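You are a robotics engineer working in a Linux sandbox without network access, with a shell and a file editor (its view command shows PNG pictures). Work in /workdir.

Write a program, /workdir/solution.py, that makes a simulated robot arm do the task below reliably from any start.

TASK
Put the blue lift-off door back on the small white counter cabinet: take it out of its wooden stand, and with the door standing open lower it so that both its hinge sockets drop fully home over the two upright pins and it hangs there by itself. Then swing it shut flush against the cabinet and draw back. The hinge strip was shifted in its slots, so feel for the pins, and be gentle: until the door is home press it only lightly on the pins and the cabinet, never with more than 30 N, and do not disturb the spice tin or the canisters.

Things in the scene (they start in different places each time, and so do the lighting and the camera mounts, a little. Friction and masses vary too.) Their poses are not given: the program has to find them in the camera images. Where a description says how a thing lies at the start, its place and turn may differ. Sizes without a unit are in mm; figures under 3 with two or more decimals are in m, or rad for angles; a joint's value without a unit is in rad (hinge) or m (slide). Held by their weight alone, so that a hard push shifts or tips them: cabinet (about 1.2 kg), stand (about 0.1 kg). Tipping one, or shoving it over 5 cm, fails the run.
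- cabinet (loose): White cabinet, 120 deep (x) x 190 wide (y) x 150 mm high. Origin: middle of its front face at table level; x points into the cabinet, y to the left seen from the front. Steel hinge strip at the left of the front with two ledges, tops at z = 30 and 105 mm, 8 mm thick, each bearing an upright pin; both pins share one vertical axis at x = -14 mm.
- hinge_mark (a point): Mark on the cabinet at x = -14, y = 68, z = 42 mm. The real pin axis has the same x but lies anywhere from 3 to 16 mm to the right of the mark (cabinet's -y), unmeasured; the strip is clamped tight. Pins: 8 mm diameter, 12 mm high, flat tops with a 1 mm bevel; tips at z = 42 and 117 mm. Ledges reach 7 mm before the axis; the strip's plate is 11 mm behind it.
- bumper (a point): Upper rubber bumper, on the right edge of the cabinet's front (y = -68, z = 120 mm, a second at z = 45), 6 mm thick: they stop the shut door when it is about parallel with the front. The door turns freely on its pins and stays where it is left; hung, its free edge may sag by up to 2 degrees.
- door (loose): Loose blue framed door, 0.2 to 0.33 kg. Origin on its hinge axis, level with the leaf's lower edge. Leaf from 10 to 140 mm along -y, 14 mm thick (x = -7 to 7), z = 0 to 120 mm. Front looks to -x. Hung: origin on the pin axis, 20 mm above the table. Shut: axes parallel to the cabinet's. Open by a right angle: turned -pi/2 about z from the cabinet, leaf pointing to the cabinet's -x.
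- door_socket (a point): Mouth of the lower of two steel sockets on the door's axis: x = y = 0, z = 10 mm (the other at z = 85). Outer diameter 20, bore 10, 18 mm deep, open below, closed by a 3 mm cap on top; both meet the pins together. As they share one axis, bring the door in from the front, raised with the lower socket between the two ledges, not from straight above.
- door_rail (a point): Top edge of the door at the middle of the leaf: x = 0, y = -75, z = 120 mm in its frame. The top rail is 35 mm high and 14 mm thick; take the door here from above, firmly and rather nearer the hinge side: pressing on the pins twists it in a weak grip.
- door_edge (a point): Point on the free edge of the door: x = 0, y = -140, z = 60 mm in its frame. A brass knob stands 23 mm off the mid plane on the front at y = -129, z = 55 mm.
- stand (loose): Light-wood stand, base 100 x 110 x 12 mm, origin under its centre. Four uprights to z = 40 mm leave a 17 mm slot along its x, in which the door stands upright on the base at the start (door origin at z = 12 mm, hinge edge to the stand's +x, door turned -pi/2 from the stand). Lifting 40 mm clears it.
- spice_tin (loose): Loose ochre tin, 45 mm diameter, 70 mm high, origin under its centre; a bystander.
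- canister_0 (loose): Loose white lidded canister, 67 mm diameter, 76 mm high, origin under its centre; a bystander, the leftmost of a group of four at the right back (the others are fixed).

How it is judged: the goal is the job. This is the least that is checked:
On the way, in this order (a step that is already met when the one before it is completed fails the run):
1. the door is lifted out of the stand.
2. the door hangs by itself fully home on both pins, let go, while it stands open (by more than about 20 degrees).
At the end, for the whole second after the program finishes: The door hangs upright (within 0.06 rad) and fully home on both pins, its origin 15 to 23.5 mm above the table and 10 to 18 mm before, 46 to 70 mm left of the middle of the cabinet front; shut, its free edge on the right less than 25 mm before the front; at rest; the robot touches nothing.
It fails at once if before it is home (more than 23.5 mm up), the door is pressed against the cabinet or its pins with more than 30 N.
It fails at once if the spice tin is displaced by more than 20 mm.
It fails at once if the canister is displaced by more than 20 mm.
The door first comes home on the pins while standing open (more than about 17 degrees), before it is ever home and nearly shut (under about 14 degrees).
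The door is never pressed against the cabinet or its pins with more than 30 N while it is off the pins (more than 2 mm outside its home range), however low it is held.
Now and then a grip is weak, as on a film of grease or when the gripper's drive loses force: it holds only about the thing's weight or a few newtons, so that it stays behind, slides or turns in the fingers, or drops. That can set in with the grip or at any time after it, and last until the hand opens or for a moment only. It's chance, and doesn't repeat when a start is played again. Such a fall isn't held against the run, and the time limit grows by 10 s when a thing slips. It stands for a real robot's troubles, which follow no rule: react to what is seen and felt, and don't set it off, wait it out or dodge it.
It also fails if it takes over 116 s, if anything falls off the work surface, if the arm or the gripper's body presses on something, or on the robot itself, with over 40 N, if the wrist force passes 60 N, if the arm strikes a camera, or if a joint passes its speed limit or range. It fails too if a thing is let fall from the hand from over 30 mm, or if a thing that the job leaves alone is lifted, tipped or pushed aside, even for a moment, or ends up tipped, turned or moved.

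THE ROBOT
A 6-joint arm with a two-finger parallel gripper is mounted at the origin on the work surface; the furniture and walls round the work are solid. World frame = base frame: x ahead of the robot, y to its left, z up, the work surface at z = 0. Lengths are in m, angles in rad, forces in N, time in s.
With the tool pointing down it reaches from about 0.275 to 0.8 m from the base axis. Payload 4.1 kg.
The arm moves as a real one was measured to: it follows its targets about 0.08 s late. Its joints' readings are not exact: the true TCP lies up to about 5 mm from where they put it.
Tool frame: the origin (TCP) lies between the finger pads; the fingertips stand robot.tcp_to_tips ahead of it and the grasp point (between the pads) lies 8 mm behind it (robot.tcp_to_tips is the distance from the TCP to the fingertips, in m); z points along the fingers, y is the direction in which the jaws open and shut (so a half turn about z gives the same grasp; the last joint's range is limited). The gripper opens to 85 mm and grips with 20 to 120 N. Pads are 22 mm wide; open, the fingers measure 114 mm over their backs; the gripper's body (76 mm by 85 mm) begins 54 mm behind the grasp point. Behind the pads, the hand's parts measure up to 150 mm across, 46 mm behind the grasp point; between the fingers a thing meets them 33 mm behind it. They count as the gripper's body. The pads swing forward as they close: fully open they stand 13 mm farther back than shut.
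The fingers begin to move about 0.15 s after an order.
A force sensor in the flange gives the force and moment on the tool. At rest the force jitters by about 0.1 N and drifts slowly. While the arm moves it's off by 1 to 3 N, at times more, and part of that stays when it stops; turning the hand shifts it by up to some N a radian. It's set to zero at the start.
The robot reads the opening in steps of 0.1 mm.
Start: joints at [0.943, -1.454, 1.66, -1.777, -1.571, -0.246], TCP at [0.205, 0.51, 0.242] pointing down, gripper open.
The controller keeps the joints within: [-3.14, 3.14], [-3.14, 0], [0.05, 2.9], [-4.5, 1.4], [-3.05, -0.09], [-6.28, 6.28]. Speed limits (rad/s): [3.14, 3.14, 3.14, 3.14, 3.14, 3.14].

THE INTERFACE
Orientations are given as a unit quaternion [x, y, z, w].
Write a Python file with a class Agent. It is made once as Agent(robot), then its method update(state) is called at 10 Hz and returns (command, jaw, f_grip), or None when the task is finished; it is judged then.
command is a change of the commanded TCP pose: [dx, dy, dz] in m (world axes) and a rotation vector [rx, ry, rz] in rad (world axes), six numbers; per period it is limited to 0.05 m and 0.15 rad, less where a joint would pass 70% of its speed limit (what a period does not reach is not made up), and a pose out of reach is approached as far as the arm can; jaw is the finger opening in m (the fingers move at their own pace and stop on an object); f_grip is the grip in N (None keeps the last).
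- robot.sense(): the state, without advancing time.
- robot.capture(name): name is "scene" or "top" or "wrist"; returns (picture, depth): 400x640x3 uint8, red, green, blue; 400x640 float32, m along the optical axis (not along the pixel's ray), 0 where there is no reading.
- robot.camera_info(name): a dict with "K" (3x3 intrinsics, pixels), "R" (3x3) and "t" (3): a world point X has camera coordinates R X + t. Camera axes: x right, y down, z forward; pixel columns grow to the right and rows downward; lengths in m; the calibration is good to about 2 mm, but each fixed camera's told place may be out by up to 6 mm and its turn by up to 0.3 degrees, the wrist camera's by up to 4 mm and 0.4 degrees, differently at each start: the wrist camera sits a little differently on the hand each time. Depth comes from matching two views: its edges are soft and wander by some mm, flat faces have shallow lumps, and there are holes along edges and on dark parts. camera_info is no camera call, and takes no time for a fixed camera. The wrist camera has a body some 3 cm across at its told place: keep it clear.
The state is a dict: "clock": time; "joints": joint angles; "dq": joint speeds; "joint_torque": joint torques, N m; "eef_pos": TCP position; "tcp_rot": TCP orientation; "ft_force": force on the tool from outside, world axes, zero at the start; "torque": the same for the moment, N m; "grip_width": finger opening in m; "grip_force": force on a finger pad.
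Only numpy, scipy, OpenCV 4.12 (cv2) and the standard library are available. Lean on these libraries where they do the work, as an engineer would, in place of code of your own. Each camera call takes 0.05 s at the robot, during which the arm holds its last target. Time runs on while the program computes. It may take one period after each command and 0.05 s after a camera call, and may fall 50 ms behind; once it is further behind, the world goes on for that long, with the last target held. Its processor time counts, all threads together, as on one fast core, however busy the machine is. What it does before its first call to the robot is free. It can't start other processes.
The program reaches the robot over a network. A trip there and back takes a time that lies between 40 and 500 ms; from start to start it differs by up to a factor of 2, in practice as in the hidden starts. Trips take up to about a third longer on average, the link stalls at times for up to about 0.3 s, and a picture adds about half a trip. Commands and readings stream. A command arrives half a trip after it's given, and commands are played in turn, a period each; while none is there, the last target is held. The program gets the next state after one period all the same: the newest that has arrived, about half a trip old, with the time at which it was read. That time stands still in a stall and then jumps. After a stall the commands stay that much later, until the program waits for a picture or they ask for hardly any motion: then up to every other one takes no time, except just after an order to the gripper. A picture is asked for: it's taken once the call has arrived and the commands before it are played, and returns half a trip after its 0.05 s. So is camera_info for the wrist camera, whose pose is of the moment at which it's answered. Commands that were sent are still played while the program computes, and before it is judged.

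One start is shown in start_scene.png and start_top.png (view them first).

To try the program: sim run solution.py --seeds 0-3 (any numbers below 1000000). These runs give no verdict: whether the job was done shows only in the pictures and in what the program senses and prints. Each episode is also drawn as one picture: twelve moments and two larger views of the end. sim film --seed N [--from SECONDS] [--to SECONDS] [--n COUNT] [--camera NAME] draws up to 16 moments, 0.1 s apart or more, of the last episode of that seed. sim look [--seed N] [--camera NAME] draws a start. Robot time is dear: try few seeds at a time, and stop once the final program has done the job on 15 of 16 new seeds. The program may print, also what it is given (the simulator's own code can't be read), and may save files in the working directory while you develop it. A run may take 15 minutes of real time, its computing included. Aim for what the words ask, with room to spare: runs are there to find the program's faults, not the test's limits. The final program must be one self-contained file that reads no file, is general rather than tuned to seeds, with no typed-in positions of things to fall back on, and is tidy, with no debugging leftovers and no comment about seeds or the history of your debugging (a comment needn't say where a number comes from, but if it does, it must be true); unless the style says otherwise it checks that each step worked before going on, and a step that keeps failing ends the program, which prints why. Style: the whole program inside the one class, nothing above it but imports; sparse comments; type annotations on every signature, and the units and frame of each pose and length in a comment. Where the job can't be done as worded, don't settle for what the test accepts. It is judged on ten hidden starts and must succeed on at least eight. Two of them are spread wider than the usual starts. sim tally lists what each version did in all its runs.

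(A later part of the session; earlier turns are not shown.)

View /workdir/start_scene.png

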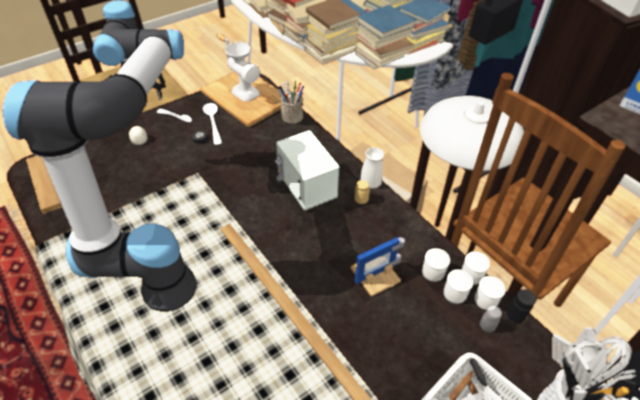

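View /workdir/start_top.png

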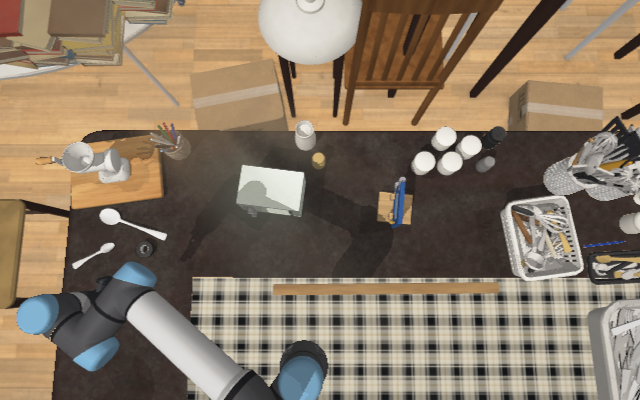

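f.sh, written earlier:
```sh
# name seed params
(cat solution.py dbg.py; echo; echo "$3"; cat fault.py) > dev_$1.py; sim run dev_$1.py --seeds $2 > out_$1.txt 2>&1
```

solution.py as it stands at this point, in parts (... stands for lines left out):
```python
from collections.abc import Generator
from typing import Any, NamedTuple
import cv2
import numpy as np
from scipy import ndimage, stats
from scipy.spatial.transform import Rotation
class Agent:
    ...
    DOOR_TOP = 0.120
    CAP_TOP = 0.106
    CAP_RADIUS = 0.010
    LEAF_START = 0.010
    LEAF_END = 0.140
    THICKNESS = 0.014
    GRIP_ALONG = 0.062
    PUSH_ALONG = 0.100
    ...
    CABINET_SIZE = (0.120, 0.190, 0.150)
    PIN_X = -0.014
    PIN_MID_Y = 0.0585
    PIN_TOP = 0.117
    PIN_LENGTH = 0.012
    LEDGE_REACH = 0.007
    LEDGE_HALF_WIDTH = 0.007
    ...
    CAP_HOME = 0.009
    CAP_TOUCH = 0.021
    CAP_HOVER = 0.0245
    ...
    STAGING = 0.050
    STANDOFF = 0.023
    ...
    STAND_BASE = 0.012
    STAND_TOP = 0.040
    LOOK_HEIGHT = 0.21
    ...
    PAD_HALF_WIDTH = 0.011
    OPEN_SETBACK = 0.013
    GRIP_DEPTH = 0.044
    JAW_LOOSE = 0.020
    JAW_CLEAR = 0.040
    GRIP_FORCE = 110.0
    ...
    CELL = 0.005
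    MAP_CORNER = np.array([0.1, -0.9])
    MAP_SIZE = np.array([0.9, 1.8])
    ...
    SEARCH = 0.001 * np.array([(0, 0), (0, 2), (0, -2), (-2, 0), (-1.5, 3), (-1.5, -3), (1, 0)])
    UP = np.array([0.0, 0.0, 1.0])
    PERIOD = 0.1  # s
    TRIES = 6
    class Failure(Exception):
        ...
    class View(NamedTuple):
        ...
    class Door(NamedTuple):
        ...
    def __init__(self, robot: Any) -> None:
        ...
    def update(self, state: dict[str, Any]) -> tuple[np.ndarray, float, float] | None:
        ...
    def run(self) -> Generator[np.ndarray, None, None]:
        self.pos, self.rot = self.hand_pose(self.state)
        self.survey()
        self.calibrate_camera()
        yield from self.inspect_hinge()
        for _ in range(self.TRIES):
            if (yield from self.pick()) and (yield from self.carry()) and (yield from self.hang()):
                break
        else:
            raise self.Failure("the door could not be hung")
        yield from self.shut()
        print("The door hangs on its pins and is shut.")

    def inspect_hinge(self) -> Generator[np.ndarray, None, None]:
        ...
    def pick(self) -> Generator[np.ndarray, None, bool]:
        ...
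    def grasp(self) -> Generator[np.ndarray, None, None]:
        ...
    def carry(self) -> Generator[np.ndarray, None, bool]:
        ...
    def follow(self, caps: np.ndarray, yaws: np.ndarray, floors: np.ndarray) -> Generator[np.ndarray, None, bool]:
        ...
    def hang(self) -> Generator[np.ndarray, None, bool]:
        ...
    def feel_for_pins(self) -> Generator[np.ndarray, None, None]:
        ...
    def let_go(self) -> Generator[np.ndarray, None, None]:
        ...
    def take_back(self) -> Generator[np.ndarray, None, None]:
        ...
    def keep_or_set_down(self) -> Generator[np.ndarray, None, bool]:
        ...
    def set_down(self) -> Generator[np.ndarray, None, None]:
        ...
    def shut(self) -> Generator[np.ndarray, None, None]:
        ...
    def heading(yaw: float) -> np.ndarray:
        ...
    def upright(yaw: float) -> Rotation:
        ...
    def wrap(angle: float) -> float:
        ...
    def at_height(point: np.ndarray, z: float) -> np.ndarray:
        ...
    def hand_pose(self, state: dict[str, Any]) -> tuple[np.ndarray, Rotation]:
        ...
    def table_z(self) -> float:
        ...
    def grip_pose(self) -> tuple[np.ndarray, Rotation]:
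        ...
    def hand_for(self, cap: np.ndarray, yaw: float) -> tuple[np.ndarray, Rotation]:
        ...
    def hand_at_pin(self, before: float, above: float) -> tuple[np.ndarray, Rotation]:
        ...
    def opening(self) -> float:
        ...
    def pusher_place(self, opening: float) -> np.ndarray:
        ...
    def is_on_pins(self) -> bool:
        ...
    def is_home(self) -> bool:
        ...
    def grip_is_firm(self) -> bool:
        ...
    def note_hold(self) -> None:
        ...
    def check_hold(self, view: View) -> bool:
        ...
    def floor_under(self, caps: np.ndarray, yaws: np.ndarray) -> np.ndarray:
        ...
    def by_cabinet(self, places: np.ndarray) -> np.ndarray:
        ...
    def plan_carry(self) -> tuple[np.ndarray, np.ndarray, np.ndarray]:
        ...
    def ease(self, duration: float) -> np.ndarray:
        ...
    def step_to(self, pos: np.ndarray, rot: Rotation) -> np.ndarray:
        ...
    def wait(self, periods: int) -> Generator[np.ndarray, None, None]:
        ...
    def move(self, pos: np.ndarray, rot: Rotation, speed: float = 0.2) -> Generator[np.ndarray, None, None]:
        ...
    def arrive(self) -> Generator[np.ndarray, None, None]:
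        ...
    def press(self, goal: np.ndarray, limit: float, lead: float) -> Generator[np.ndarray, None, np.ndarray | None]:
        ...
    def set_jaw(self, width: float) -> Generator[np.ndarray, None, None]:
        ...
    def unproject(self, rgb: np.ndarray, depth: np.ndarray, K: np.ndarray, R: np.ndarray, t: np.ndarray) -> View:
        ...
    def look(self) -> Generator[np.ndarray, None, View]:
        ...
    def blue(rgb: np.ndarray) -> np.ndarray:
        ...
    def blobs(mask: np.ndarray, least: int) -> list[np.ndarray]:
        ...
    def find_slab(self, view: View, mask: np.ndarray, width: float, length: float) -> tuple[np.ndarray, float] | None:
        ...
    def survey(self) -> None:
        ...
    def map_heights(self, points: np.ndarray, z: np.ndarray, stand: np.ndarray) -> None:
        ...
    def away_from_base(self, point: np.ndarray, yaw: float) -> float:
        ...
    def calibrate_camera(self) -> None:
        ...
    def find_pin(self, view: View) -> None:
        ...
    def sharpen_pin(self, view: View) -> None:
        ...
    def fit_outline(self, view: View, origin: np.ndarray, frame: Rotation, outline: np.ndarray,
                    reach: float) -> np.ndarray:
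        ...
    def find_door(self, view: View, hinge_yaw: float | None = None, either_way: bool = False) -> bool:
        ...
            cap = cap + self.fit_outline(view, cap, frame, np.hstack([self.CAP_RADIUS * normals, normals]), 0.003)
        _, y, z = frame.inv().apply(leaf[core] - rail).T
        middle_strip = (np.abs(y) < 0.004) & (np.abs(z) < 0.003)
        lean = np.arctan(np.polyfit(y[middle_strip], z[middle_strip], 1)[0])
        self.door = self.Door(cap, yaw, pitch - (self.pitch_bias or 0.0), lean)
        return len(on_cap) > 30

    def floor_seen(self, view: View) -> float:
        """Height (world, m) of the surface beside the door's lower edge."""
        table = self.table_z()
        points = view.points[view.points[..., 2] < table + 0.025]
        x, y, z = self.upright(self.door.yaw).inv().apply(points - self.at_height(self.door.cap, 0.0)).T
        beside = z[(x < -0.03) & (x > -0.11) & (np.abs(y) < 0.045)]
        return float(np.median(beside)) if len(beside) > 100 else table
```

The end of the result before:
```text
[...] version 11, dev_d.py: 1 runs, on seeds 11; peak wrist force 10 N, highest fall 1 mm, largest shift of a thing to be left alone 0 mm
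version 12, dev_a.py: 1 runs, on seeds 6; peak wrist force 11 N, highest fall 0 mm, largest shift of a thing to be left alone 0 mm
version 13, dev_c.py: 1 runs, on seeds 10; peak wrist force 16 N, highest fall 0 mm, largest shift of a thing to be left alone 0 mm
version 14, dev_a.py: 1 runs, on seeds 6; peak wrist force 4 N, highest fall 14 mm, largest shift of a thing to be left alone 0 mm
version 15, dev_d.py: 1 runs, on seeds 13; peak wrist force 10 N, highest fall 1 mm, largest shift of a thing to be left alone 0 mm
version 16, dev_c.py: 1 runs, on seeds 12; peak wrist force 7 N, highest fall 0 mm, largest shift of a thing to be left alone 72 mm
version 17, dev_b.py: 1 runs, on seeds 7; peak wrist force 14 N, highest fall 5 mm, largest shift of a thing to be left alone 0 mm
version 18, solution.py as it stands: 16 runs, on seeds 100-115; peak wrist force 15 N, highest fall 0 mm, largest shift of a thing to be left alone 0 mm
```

```bash
cd /workdir; sim film --seed 12 --from 0 --to 22 --n 12 --camera top; sim look --seed 12 --camera top
```

View /workdir/pics/film_20_12.png

```text
picture: /workdir/pics/part_4_12.png
picture: /workdir/pics/look_9.png
```

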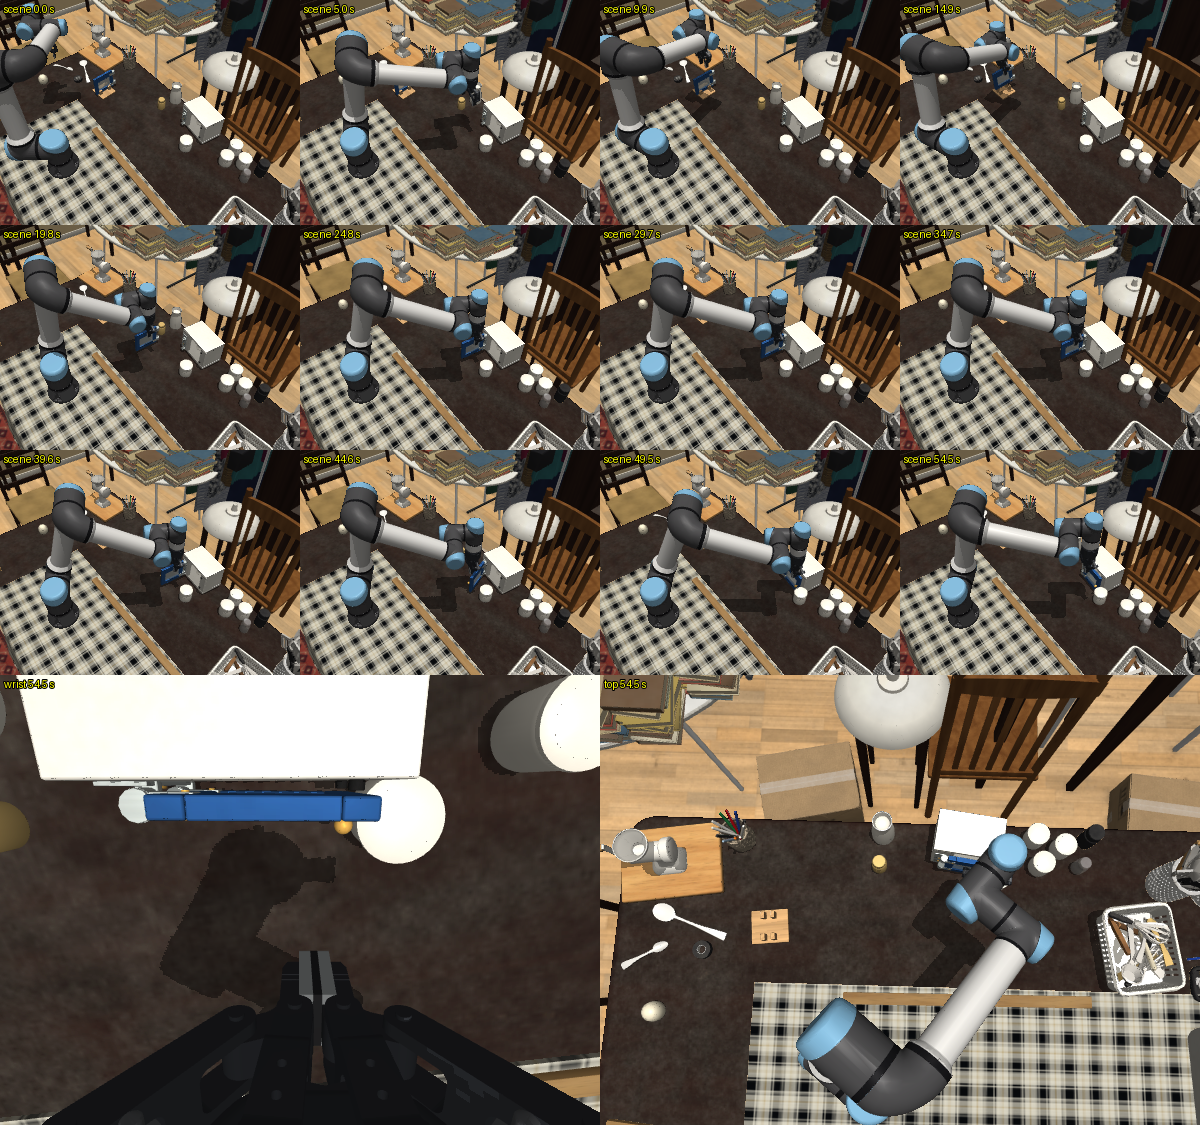

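```bash
cd /workdir; sim film --seed 12 --from 41 --to 50 --n 9 --camera wrist
```

View /workdir/pics/look_9.png

View /workdir/pics/part_5_12.png

```text
picture: /workdir/pics/part_5_12.png
```

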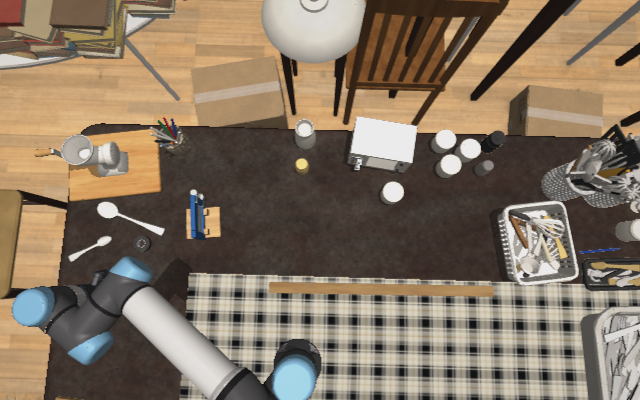

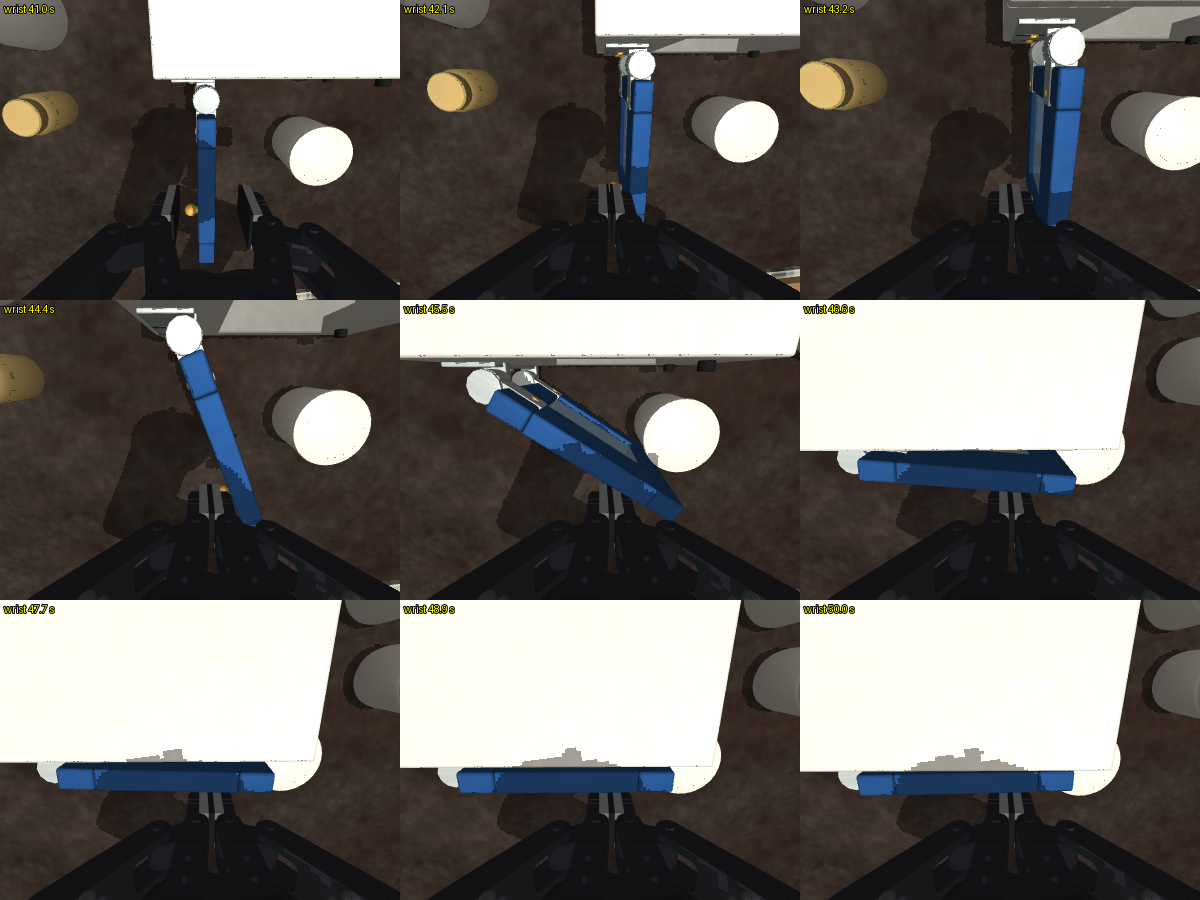

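```bash
cd /workdir; mkdir -p lk; time (for s in $(seq 200 319); do f=$(sim look --seed $s --camera top | sed 's/picture: //'); mv $f lk/$s.png; done); python3 - <<'E'
import cv2,numpy as np
for k in range(2):
    W=[]
    for s in range(200+60*k,260+60*k):
        m=cv2.imread(f'lk/{s}.png')[105:275,170:490].copy(); cv2.putText(m,str(s),(3,165),0,.5,(0,255,255),1); W.append(m)
    cv2.imwrite(f'm{k}.png',np.vstack([np.hstack(W[i:i+6]) for i in range(0,60,6)]))
E
```

View /workdir/m0.png

View /workdir/m1.png

```text

real	5m57.804s
user	0m4.411s
sys	0m0.973s
```

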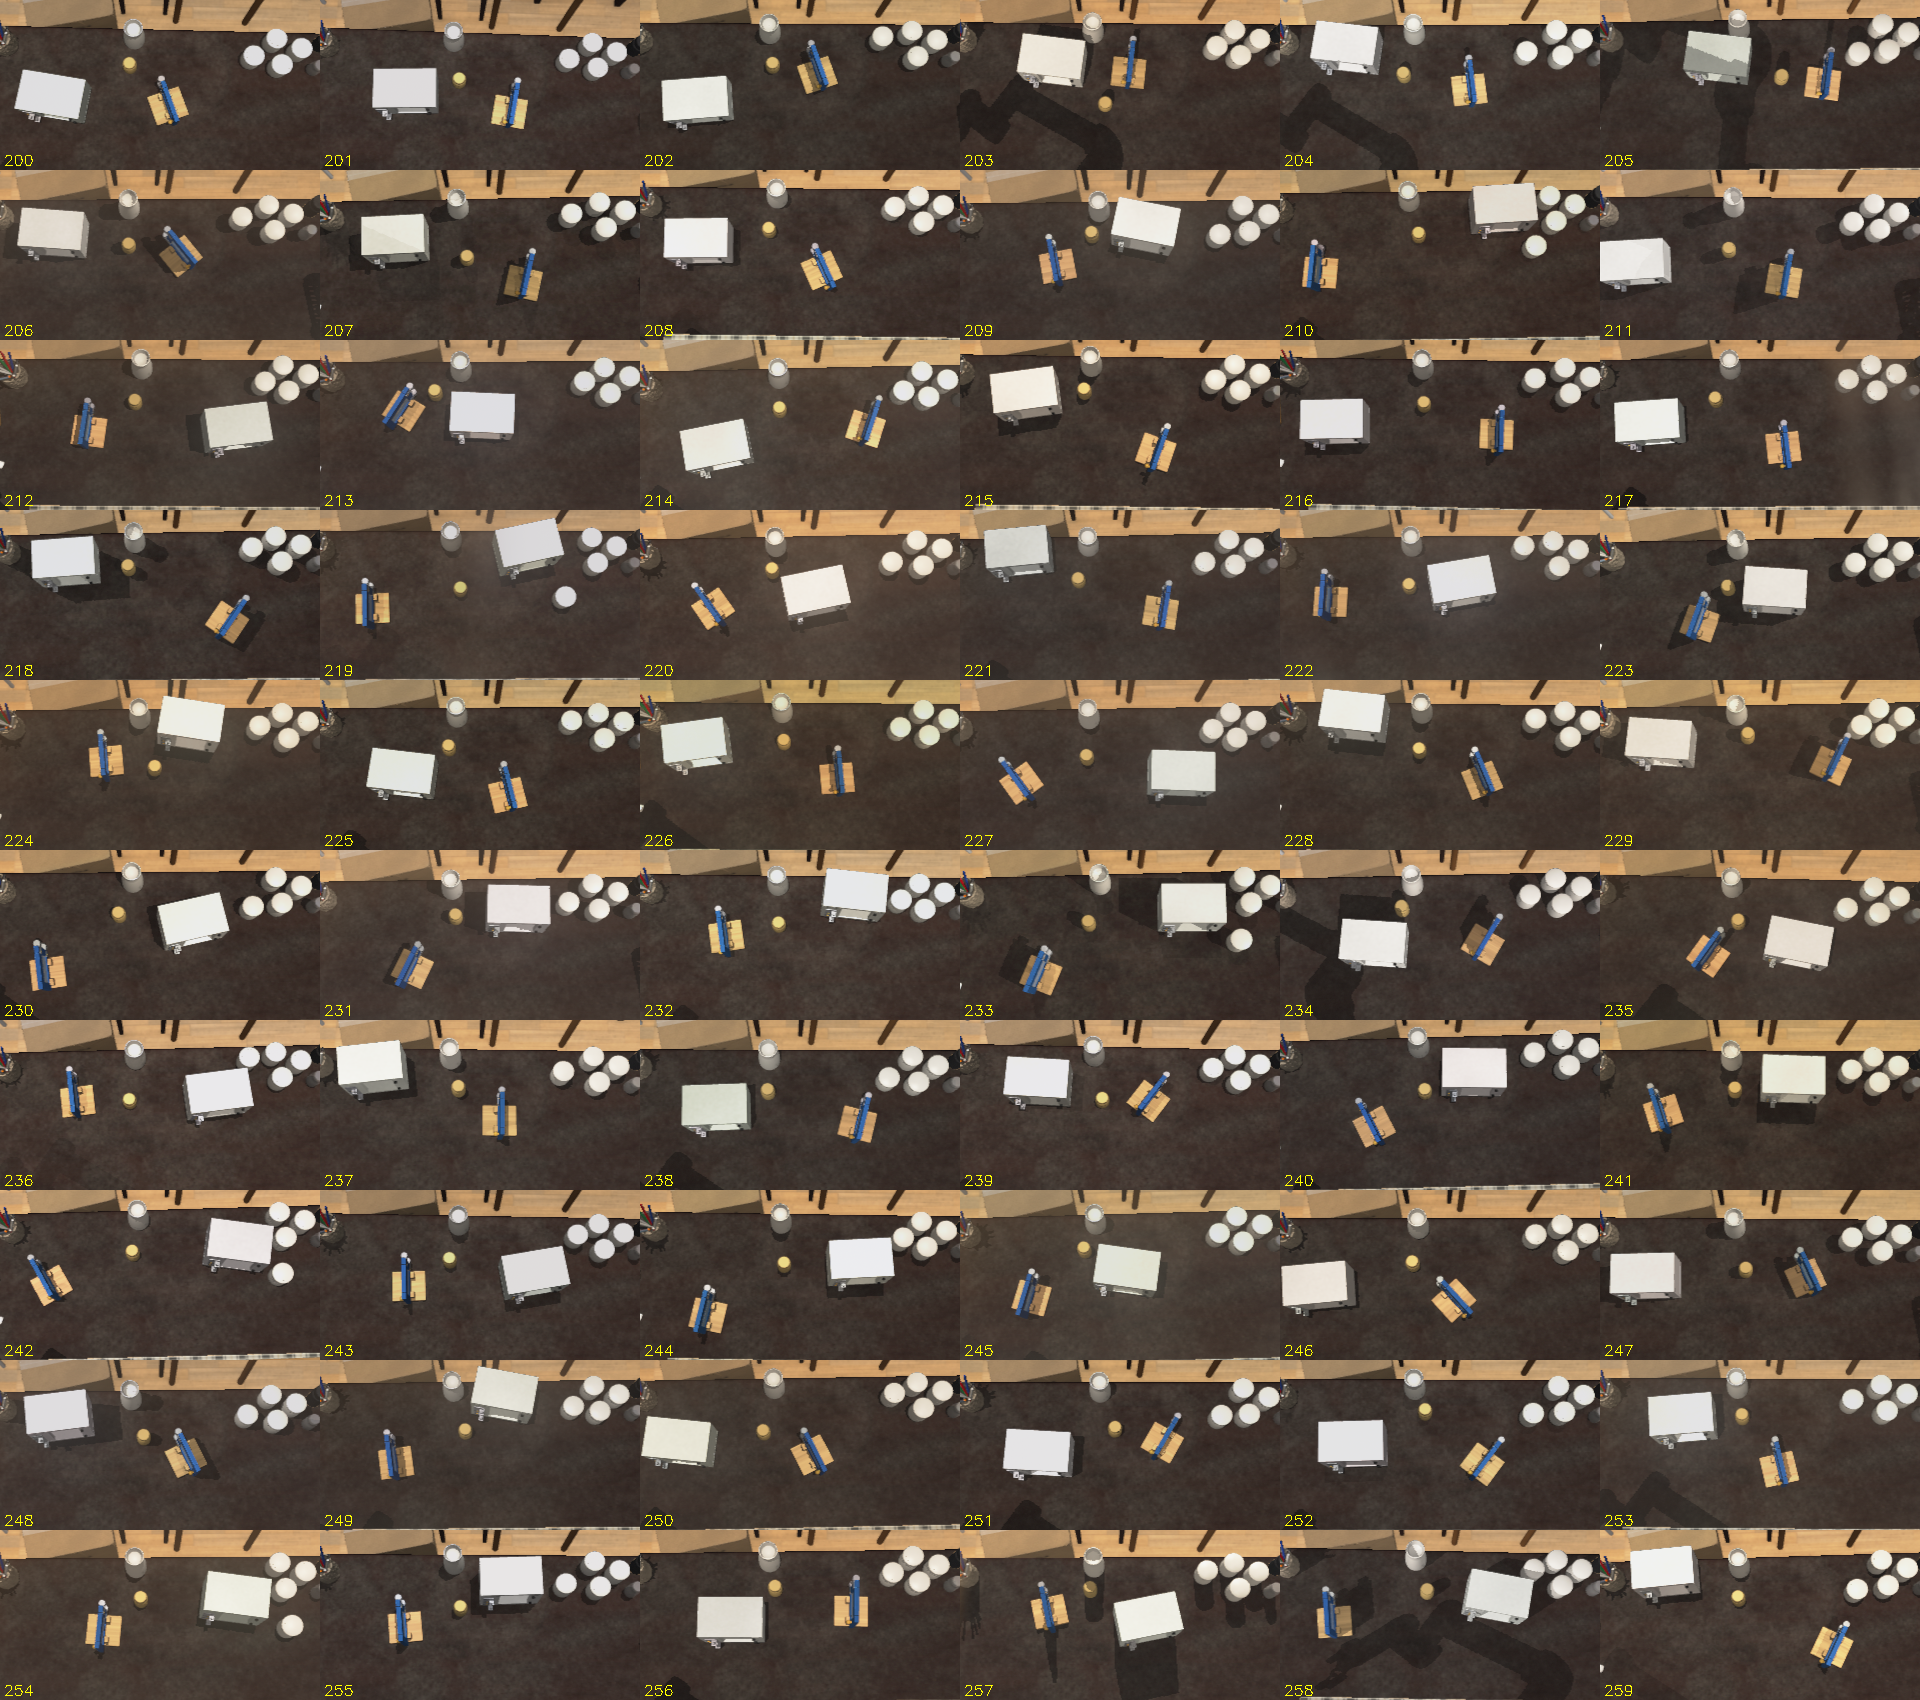

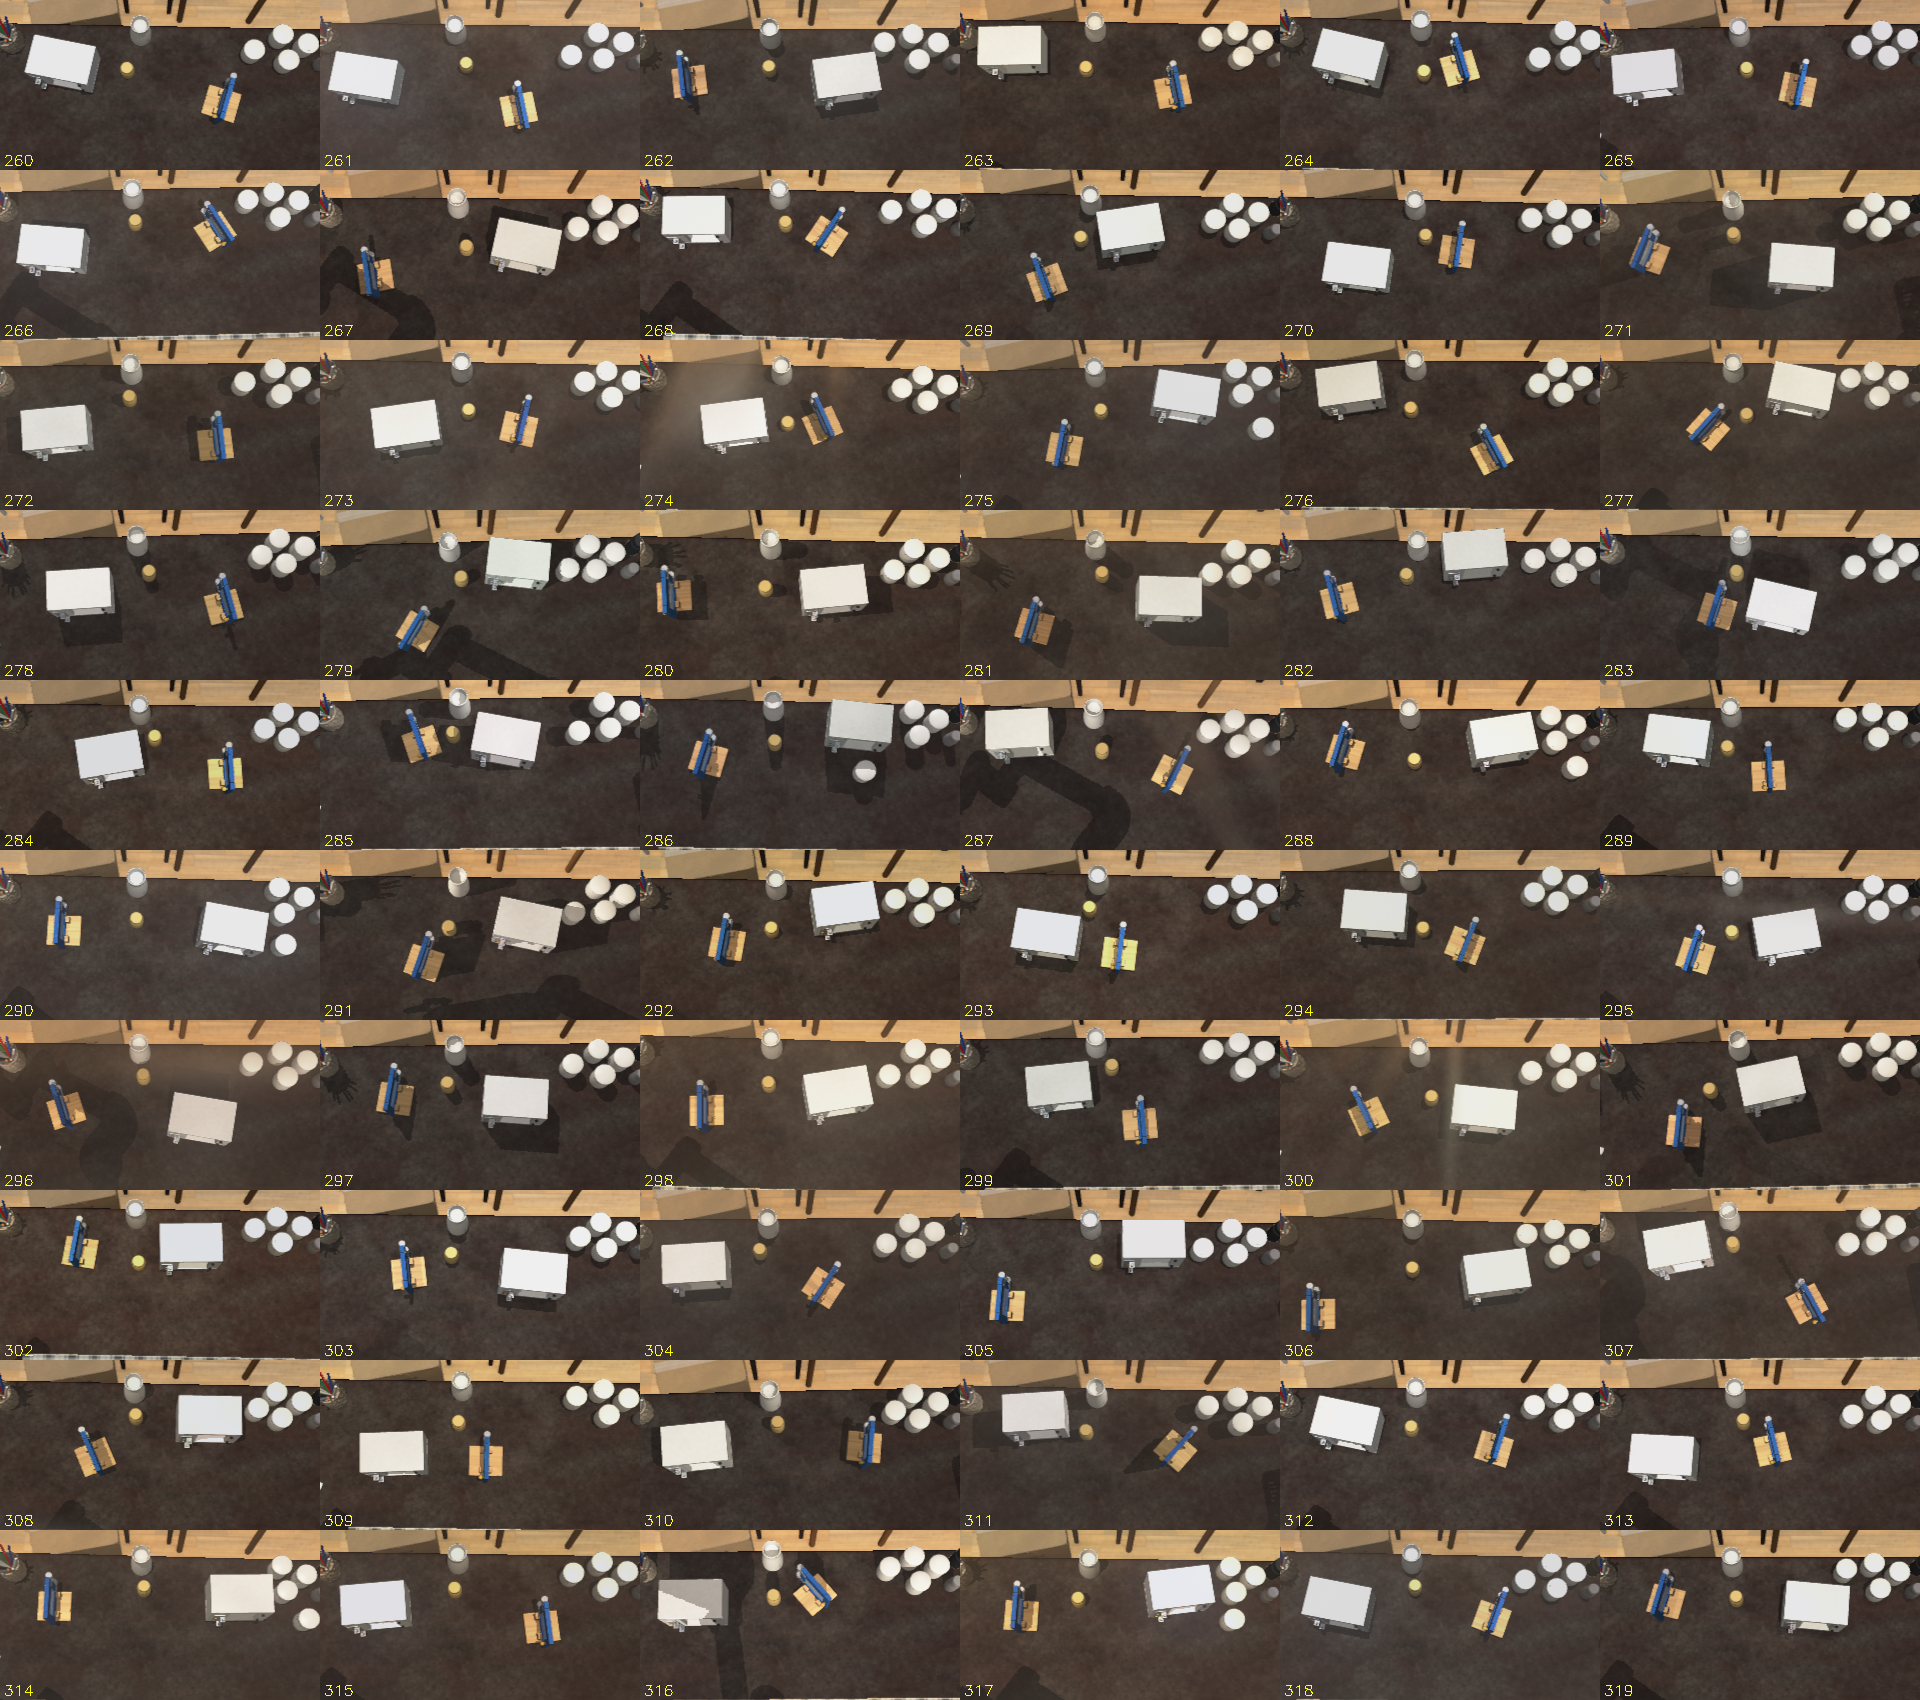

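```bash
cd /workdir; python3 - <<'E'
s=open('solution.py').read()
def rep(a,b):
    global s
    assert s.count(a)==1,(s.count(a),a)
    s=s.replace(a,b)
rep('''        yield from self.shut()
''','''        if self.swing_is_blocked((yield from self.look())):
            raise self.Failure("the door hangs open, but shutting it would push aside a thing in its swing")
        yield from self.shut()
''')
rep('''    def floor_seen(''','''    def swing_is_blocked(self, view: View) -> bool:
        """Whether a thing stands in the space that the hanging door sweeps as it shuts."""
        offsets = view.points - self.pin
        height = offsets[..., 2] + self.PIN_TOP
        lower_edge = self.PIN_TOP + self.CAP_HOME - self.CAP_TOP
        swept = (height > lower_edge) & (height < lower_edge + self.DOOR_TOP)
        swept &= np.linalg.norm(offsets[..., :2], axis=2) < self.LEAF_END
        swept &= offsets @ self.heading(self.cabinet_yaw) < -self.CAP_RADIUS
        swept &= offsets @ self.heading(self.door.yaw - np.pi / 2) > self.THICKNESS
        # Soft depth edges leave thin streaks, which are not things.
        return bool(ndimage.binary_opening(swept, np.ones((7, 7))).any())

    def floor_seen(''')
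open('solution.py','w').write(s)
E
for s in 12 219 224 283; do sim run solution.py --seeds $s > o$s.txt & done; wait; cat o*.txt; rm o*.txt; for s in 210 293; do sim run solution.py --seeds $s > o$s.txt & done; wait; cat o*.txt; rm o*.txt; sim tally | tail -2
```

```text
seed 12: ran (36.57 s, 0.33 s of it while the program computed)
  peaks (forces smoothed over 0.04 s; joint_speed as a share of its limit): {'wrist_N': 6.23, 'joint_speed': 0.21}
  printed:
    Stopped: the door hangs open, but shutting it would push aside a thing in its swing
seed 12 drawn, picture: /workdir/pics/film_39_12.png
1 run
seed 219: ran (51.53 s, 0.05 s of it while the program computed)
  peaks (forces smoothed over 0.04 s; joint_speed as a share of its limit): {'wrist_N': 10.5, 'joint_speed': 0.23}
  printed:
    The door hangs on its pins and is shut.
seed 219 drawn, picture: /workdir/pics/film_41_219.png
1 run
seed 224: ran (44.48 s)
  peaks (forces smoothed over 0.04 s; joint_speed as a share of its limit): {'wrist_N': 11.15, 'joint_speed': 0.2}
  printed:
    The door hangs on its pins and is shut.
seed 224 drawn, picture: /workdir/pics/film_40_224.png
1 run
seed 283: ran (43.63 s)
  peaks (forces smoothed over 0.04 s; joint_speed as a share of its limit): {'wrist_N': 7.19, 'joint_speed': 0.24}
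  printed:
    The door hangs on its pins and is shut.
seed 283 drawn, picture: /workdir/pics/film_42_283.png
1 run
seed 210: ran (35.98 s, 0.11 s of it while the program computed)
  peaks (forces smoothed over 0.04 s; joint_speed as a share of its limit): {'wrist_N': 10.18, 'joint_speed': 0.23}
  printed:
    Stopped: the door hangs open, but shutting it would push aside a thing in its swing
seed 210 drawn, picture: /workdir/pics/film_44_210.png
1 run
seed 293: ran (40.72 s, 0.1 s of it while the program computed)
  peaks (forces smoothed over 0.04 s; joint_speed as a share of its limit): {'wrist_N': 11.06, 'joint_speed': 0.16}
  printed:
    The door hangs on its pins and is shut.
seed 293 drawn, picture: /workdir/pics/film_43_293.png
1 run
version 18, solution.py: 16 runs, on seeds 100-115; peak wrist force 15 N, highest fall 0 mm, largest shift of a thing to be left alone 0 mm
version 19, solution.py as it stands: 6 runs, on seeds 12,210,219,224,283,293; peak wrist force 11 N, highest fall 0 mm, largest shift of a thing to be left alone 0 mm
```

```bash
cd /workdir; for r in 400-403 404-407 408-411 412-415; do sim run solution.py --seeds $r | grep -v -e drawn -e printed; done; sim tally | tail -1; python3 - <<'E'
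import cv2,glob,numpy as np
W=[]
for s in list(range(400,416))+[219,224,283,293]:
    m=cv2.imread(glob.glob(f'pics/film_*_{s}.png')[0]); w=m[725:880,100:500].copy(); t=m[780:960,700:1100].copy()
    cv2.putText(w,str(s),(5,150),0,.7,(0,255,255),2); W.append(np.vstack([w,t]))
cv2.imwrite('m.png',np.vstack([np.hstack(W[i:i+4]) for i in range(0,20,4)]))
cv2.imwrite('m0.png',np.hstack([cv2.imread(f)[675:,:600] for f in ('pics/film_44_210.png','pics/film_39_12.png')]))
E
```

View /workdir/m.png

View /workdir/m0.png

```text
seed 400: ran (43.85 s)
  peaks (forces smoothed over 0.04 s; joint_speed as a share of its limit): {'wrist_N': 14.84, 'joint_speed': 0.21}
    The door hangs on its pins and is shut.
seed 401: ran (41.22 s)
  peaks (forces smoothed over 0.04 s; joint_speed as a share of its limit): {'wrist_N': 10.68, 'joint_speed': 0.15}
    The door hangs on its pins and is shut.
seed 402: ran (49.53 s)
  peaks (forces smoothed over 0.04 s; joint_speed as a share of its limit): {'wrist_N': 14.34, 'joint_speed': 0.26}
    The door hangs on its pins and is shut.
seed 403: ran (49.73 s)
  peaks (forces smoothed over 0.04 s; joint_speed as a share of its limit): {'wrist_N': 10.22, 'joint_speed': 0.24}
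    The door hangs on its pins and is shut.
4 run
seed 404: ran (41.06 s, 0.05 s of it while the program computed)
  peaks (forces smoothed over 0.04 s; joint_speed as a share of its limit): {'wrist_N': 13.27, 'joint_speed': 0.22}
    The door hangs on its pins and is shut.
seed 405: ran (45.57 s, 0.05 s of it while the program computed)
  peaks (forces smoothed over 0.04 s; joint_speed as a share of its limit): {'wrist_N': 9.39, 'joint_speed': 0.23}
    The door hangs on its pins and is shut.
seed 406: ran (42.52 s)
  peaks (forces smoothed over 0.04 s; joint_speed as a share of its limit): {'wrist_N': 12.37, 'joint_speed': 0.26}
    The door hangs on its pins and is shut.
seed 407: ran (47.61 s)
  peaks (forces smoothed over 0.04 s; joint_speed as a share of its limit): {'wrist_N': 15.64, 'joint_speed': 0.19}
    The door hangs on its pins and is shut.
4 run
seed 408: ran (46.66 s)
  peaks (forces smoothed over 0.04 s; joint_speed as a share of its limit): {'wrist_N': 10.18, 'joint_speed': 0.24}
    The door hangs on its pins and is shut.
seed 409: ran (42.78 s, 0.36 s of it while the program computed)
  peaks (forces smoothed over 0.04 s; joint_speed as a share of its limit): {'wrist_N': 13.76, 'joint_speed': 0.22}
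    The door hangs on its pins and is shut.
seed 410: ran (42.78 s, 0.17 s of it while the program computed)
  peaks (forces smoothed over 0.04 s; joint_speed as a share of its limit): {'wrist_N': 8.14, 'joint_speed': 0.22}
    The door hangs on its pins and is shut.
seed 411: ran (52.94 s)
  peaks (forces smoothed over 0.04 s; joint_speed as a share of its limit): {'wrist_N': 8.75, 'joint_speed': 0.26}
    The grip is weak: taking hold again.
    The door hangs on its pins and is shut.
4 run
seed 412: ran (43.68 s)
  peaks (forces smoothed over 0.04 s; joint_speed as a share of its limit): {'wrist_N': 11.97, 'joint_speed': 0.15}
    The door hangs on its pins and is shut.
seed 413: ran (48.25 s)
  peaks (forces smoothed over 0.04 s; joint_speed as a share of its limit): {'wrist_N': 9.76, 'joint_speed': 0.15}
    The door hangs on its pins and is shut.
seed 414: ran (44.94 s, 0.05 s of it while the program computed)
  peaks (forces smoothed over 0.04 s; joint_speed as a share of its limit): {'wrist_N': 11.72, 'joint_speed': 0.17}
    The door hangs on its pins and is shut.
seed 415: ran (41.92 s, 0.06 s of it while the program computed)
  peaks (forces smoothed over 0.04 s; joint_speed as a share of its limit): {'wrist_N': 12.9, 'joint_speed': 0.18}
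    The door hangs on its pins and is shut.
4 run
version 19, solution.py as it stands: 22 runs, on seeds 12,210,219,224,283,293,400-415; peak wrist force 16 N, highest fall 0 mm, largest shift of a thing to be left alone 0 mm
```

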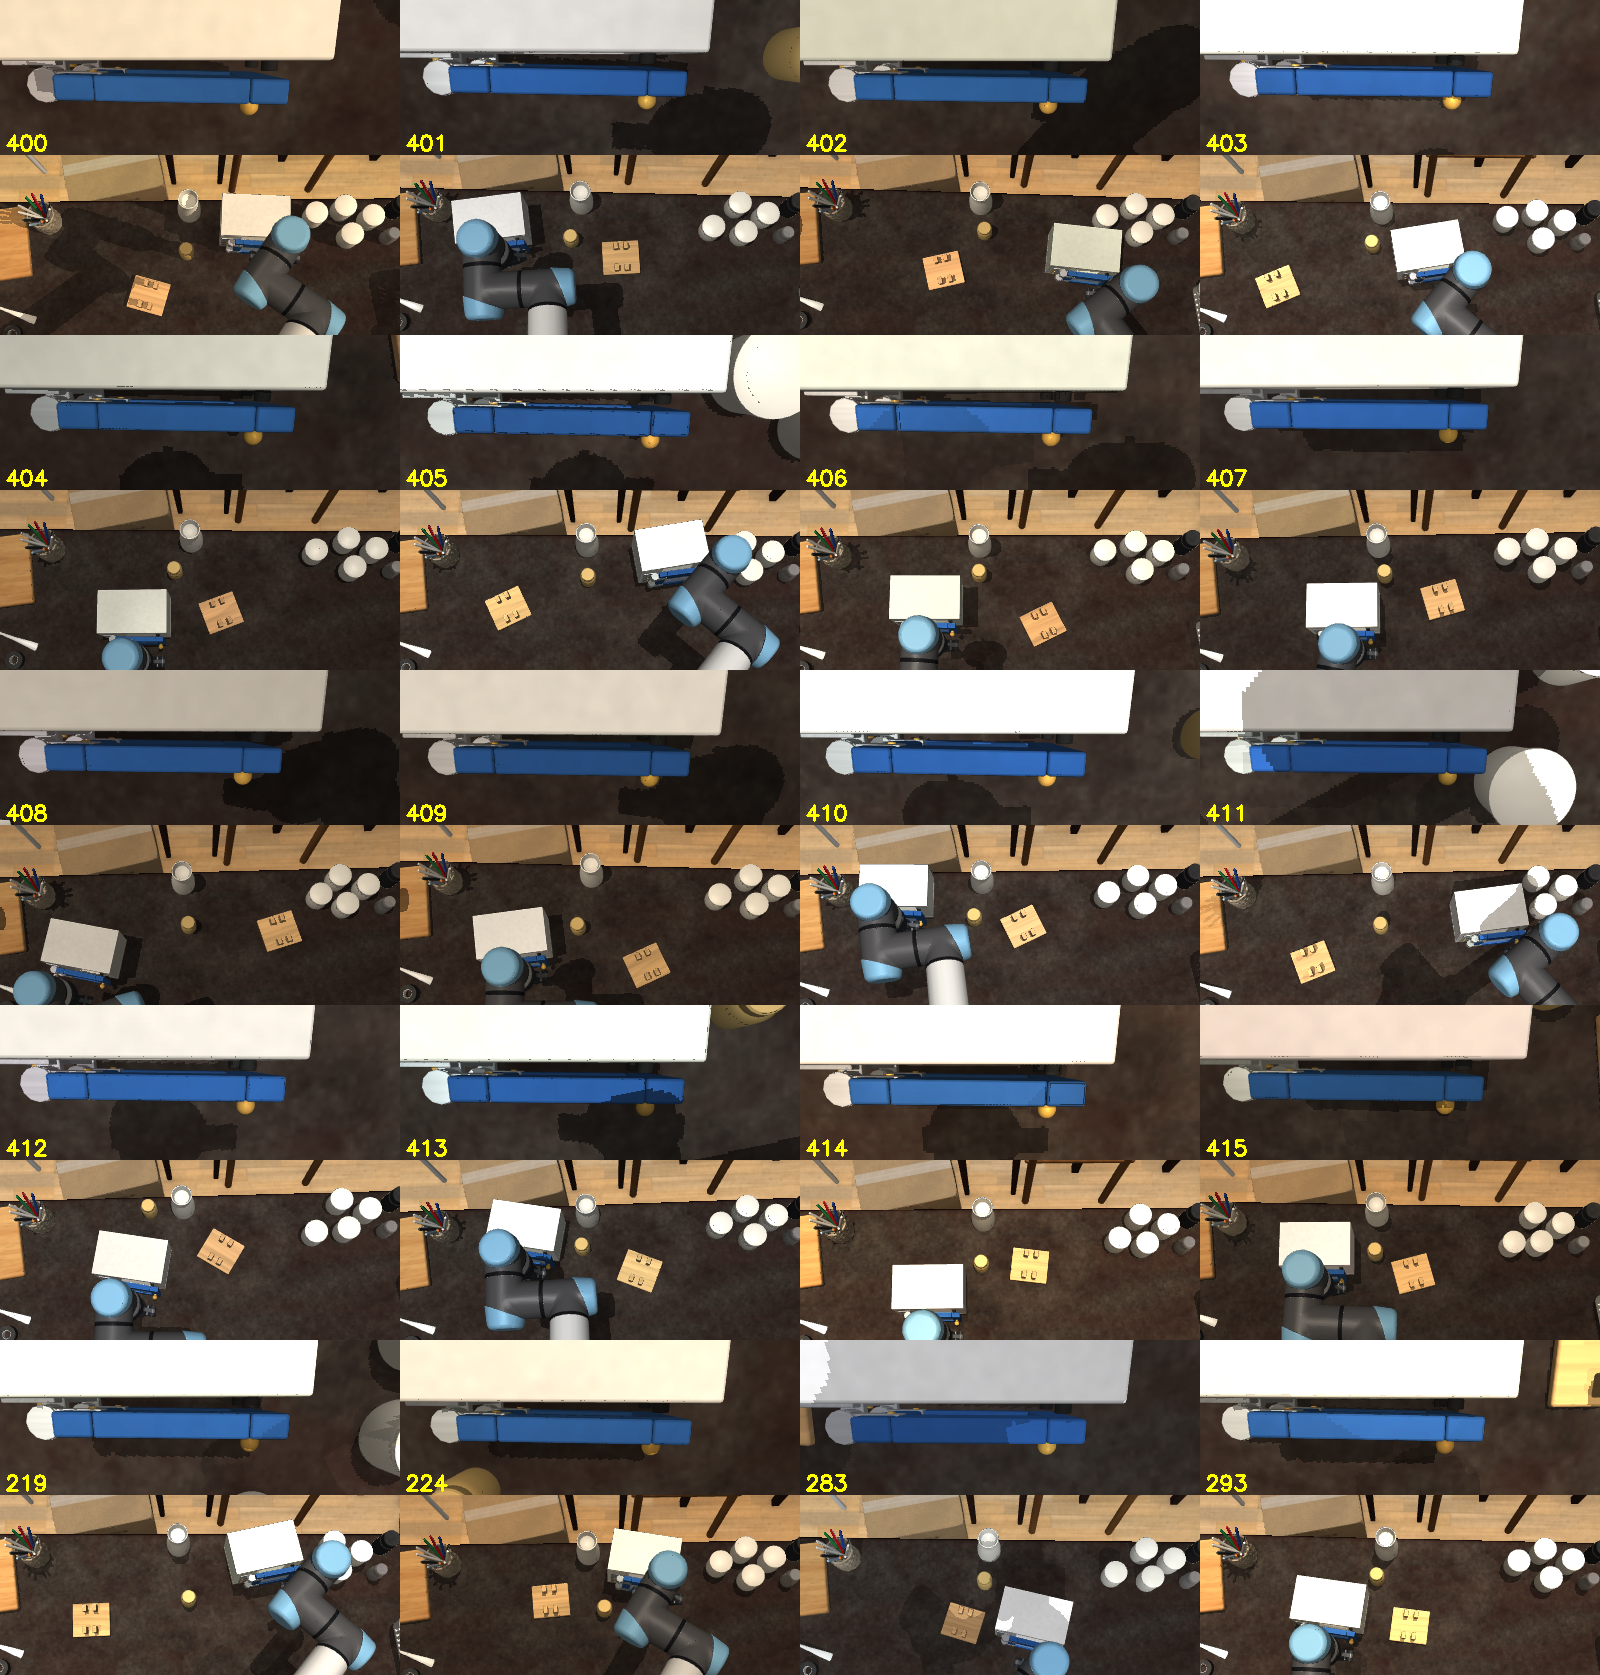

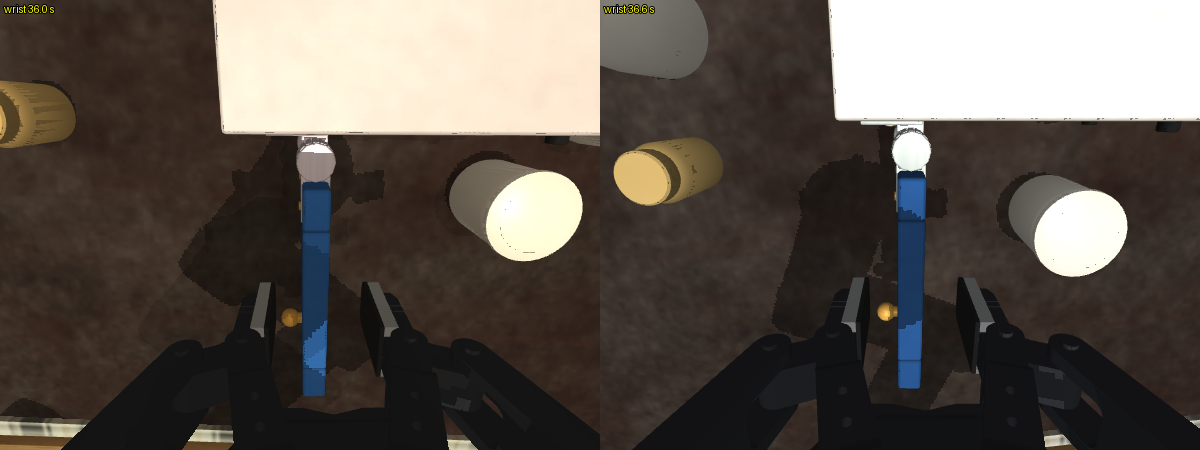

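```bash
cd /workdir; rm -rf lk m.png m0.png m1.png __pycache__; ls; awk 'length>120' solution.py | wc -l; sim tally | tail -1
```

```text
pics
solution.py
start_scene.png
start_top.png
0
version 19, solution.py as it stands: 22 runs, on seeds 12,210,219,224,283,293,400-415; peak wrist force 16 N, highest fall 0 mm, largest shift of a thing to be left alone 0 mm
```

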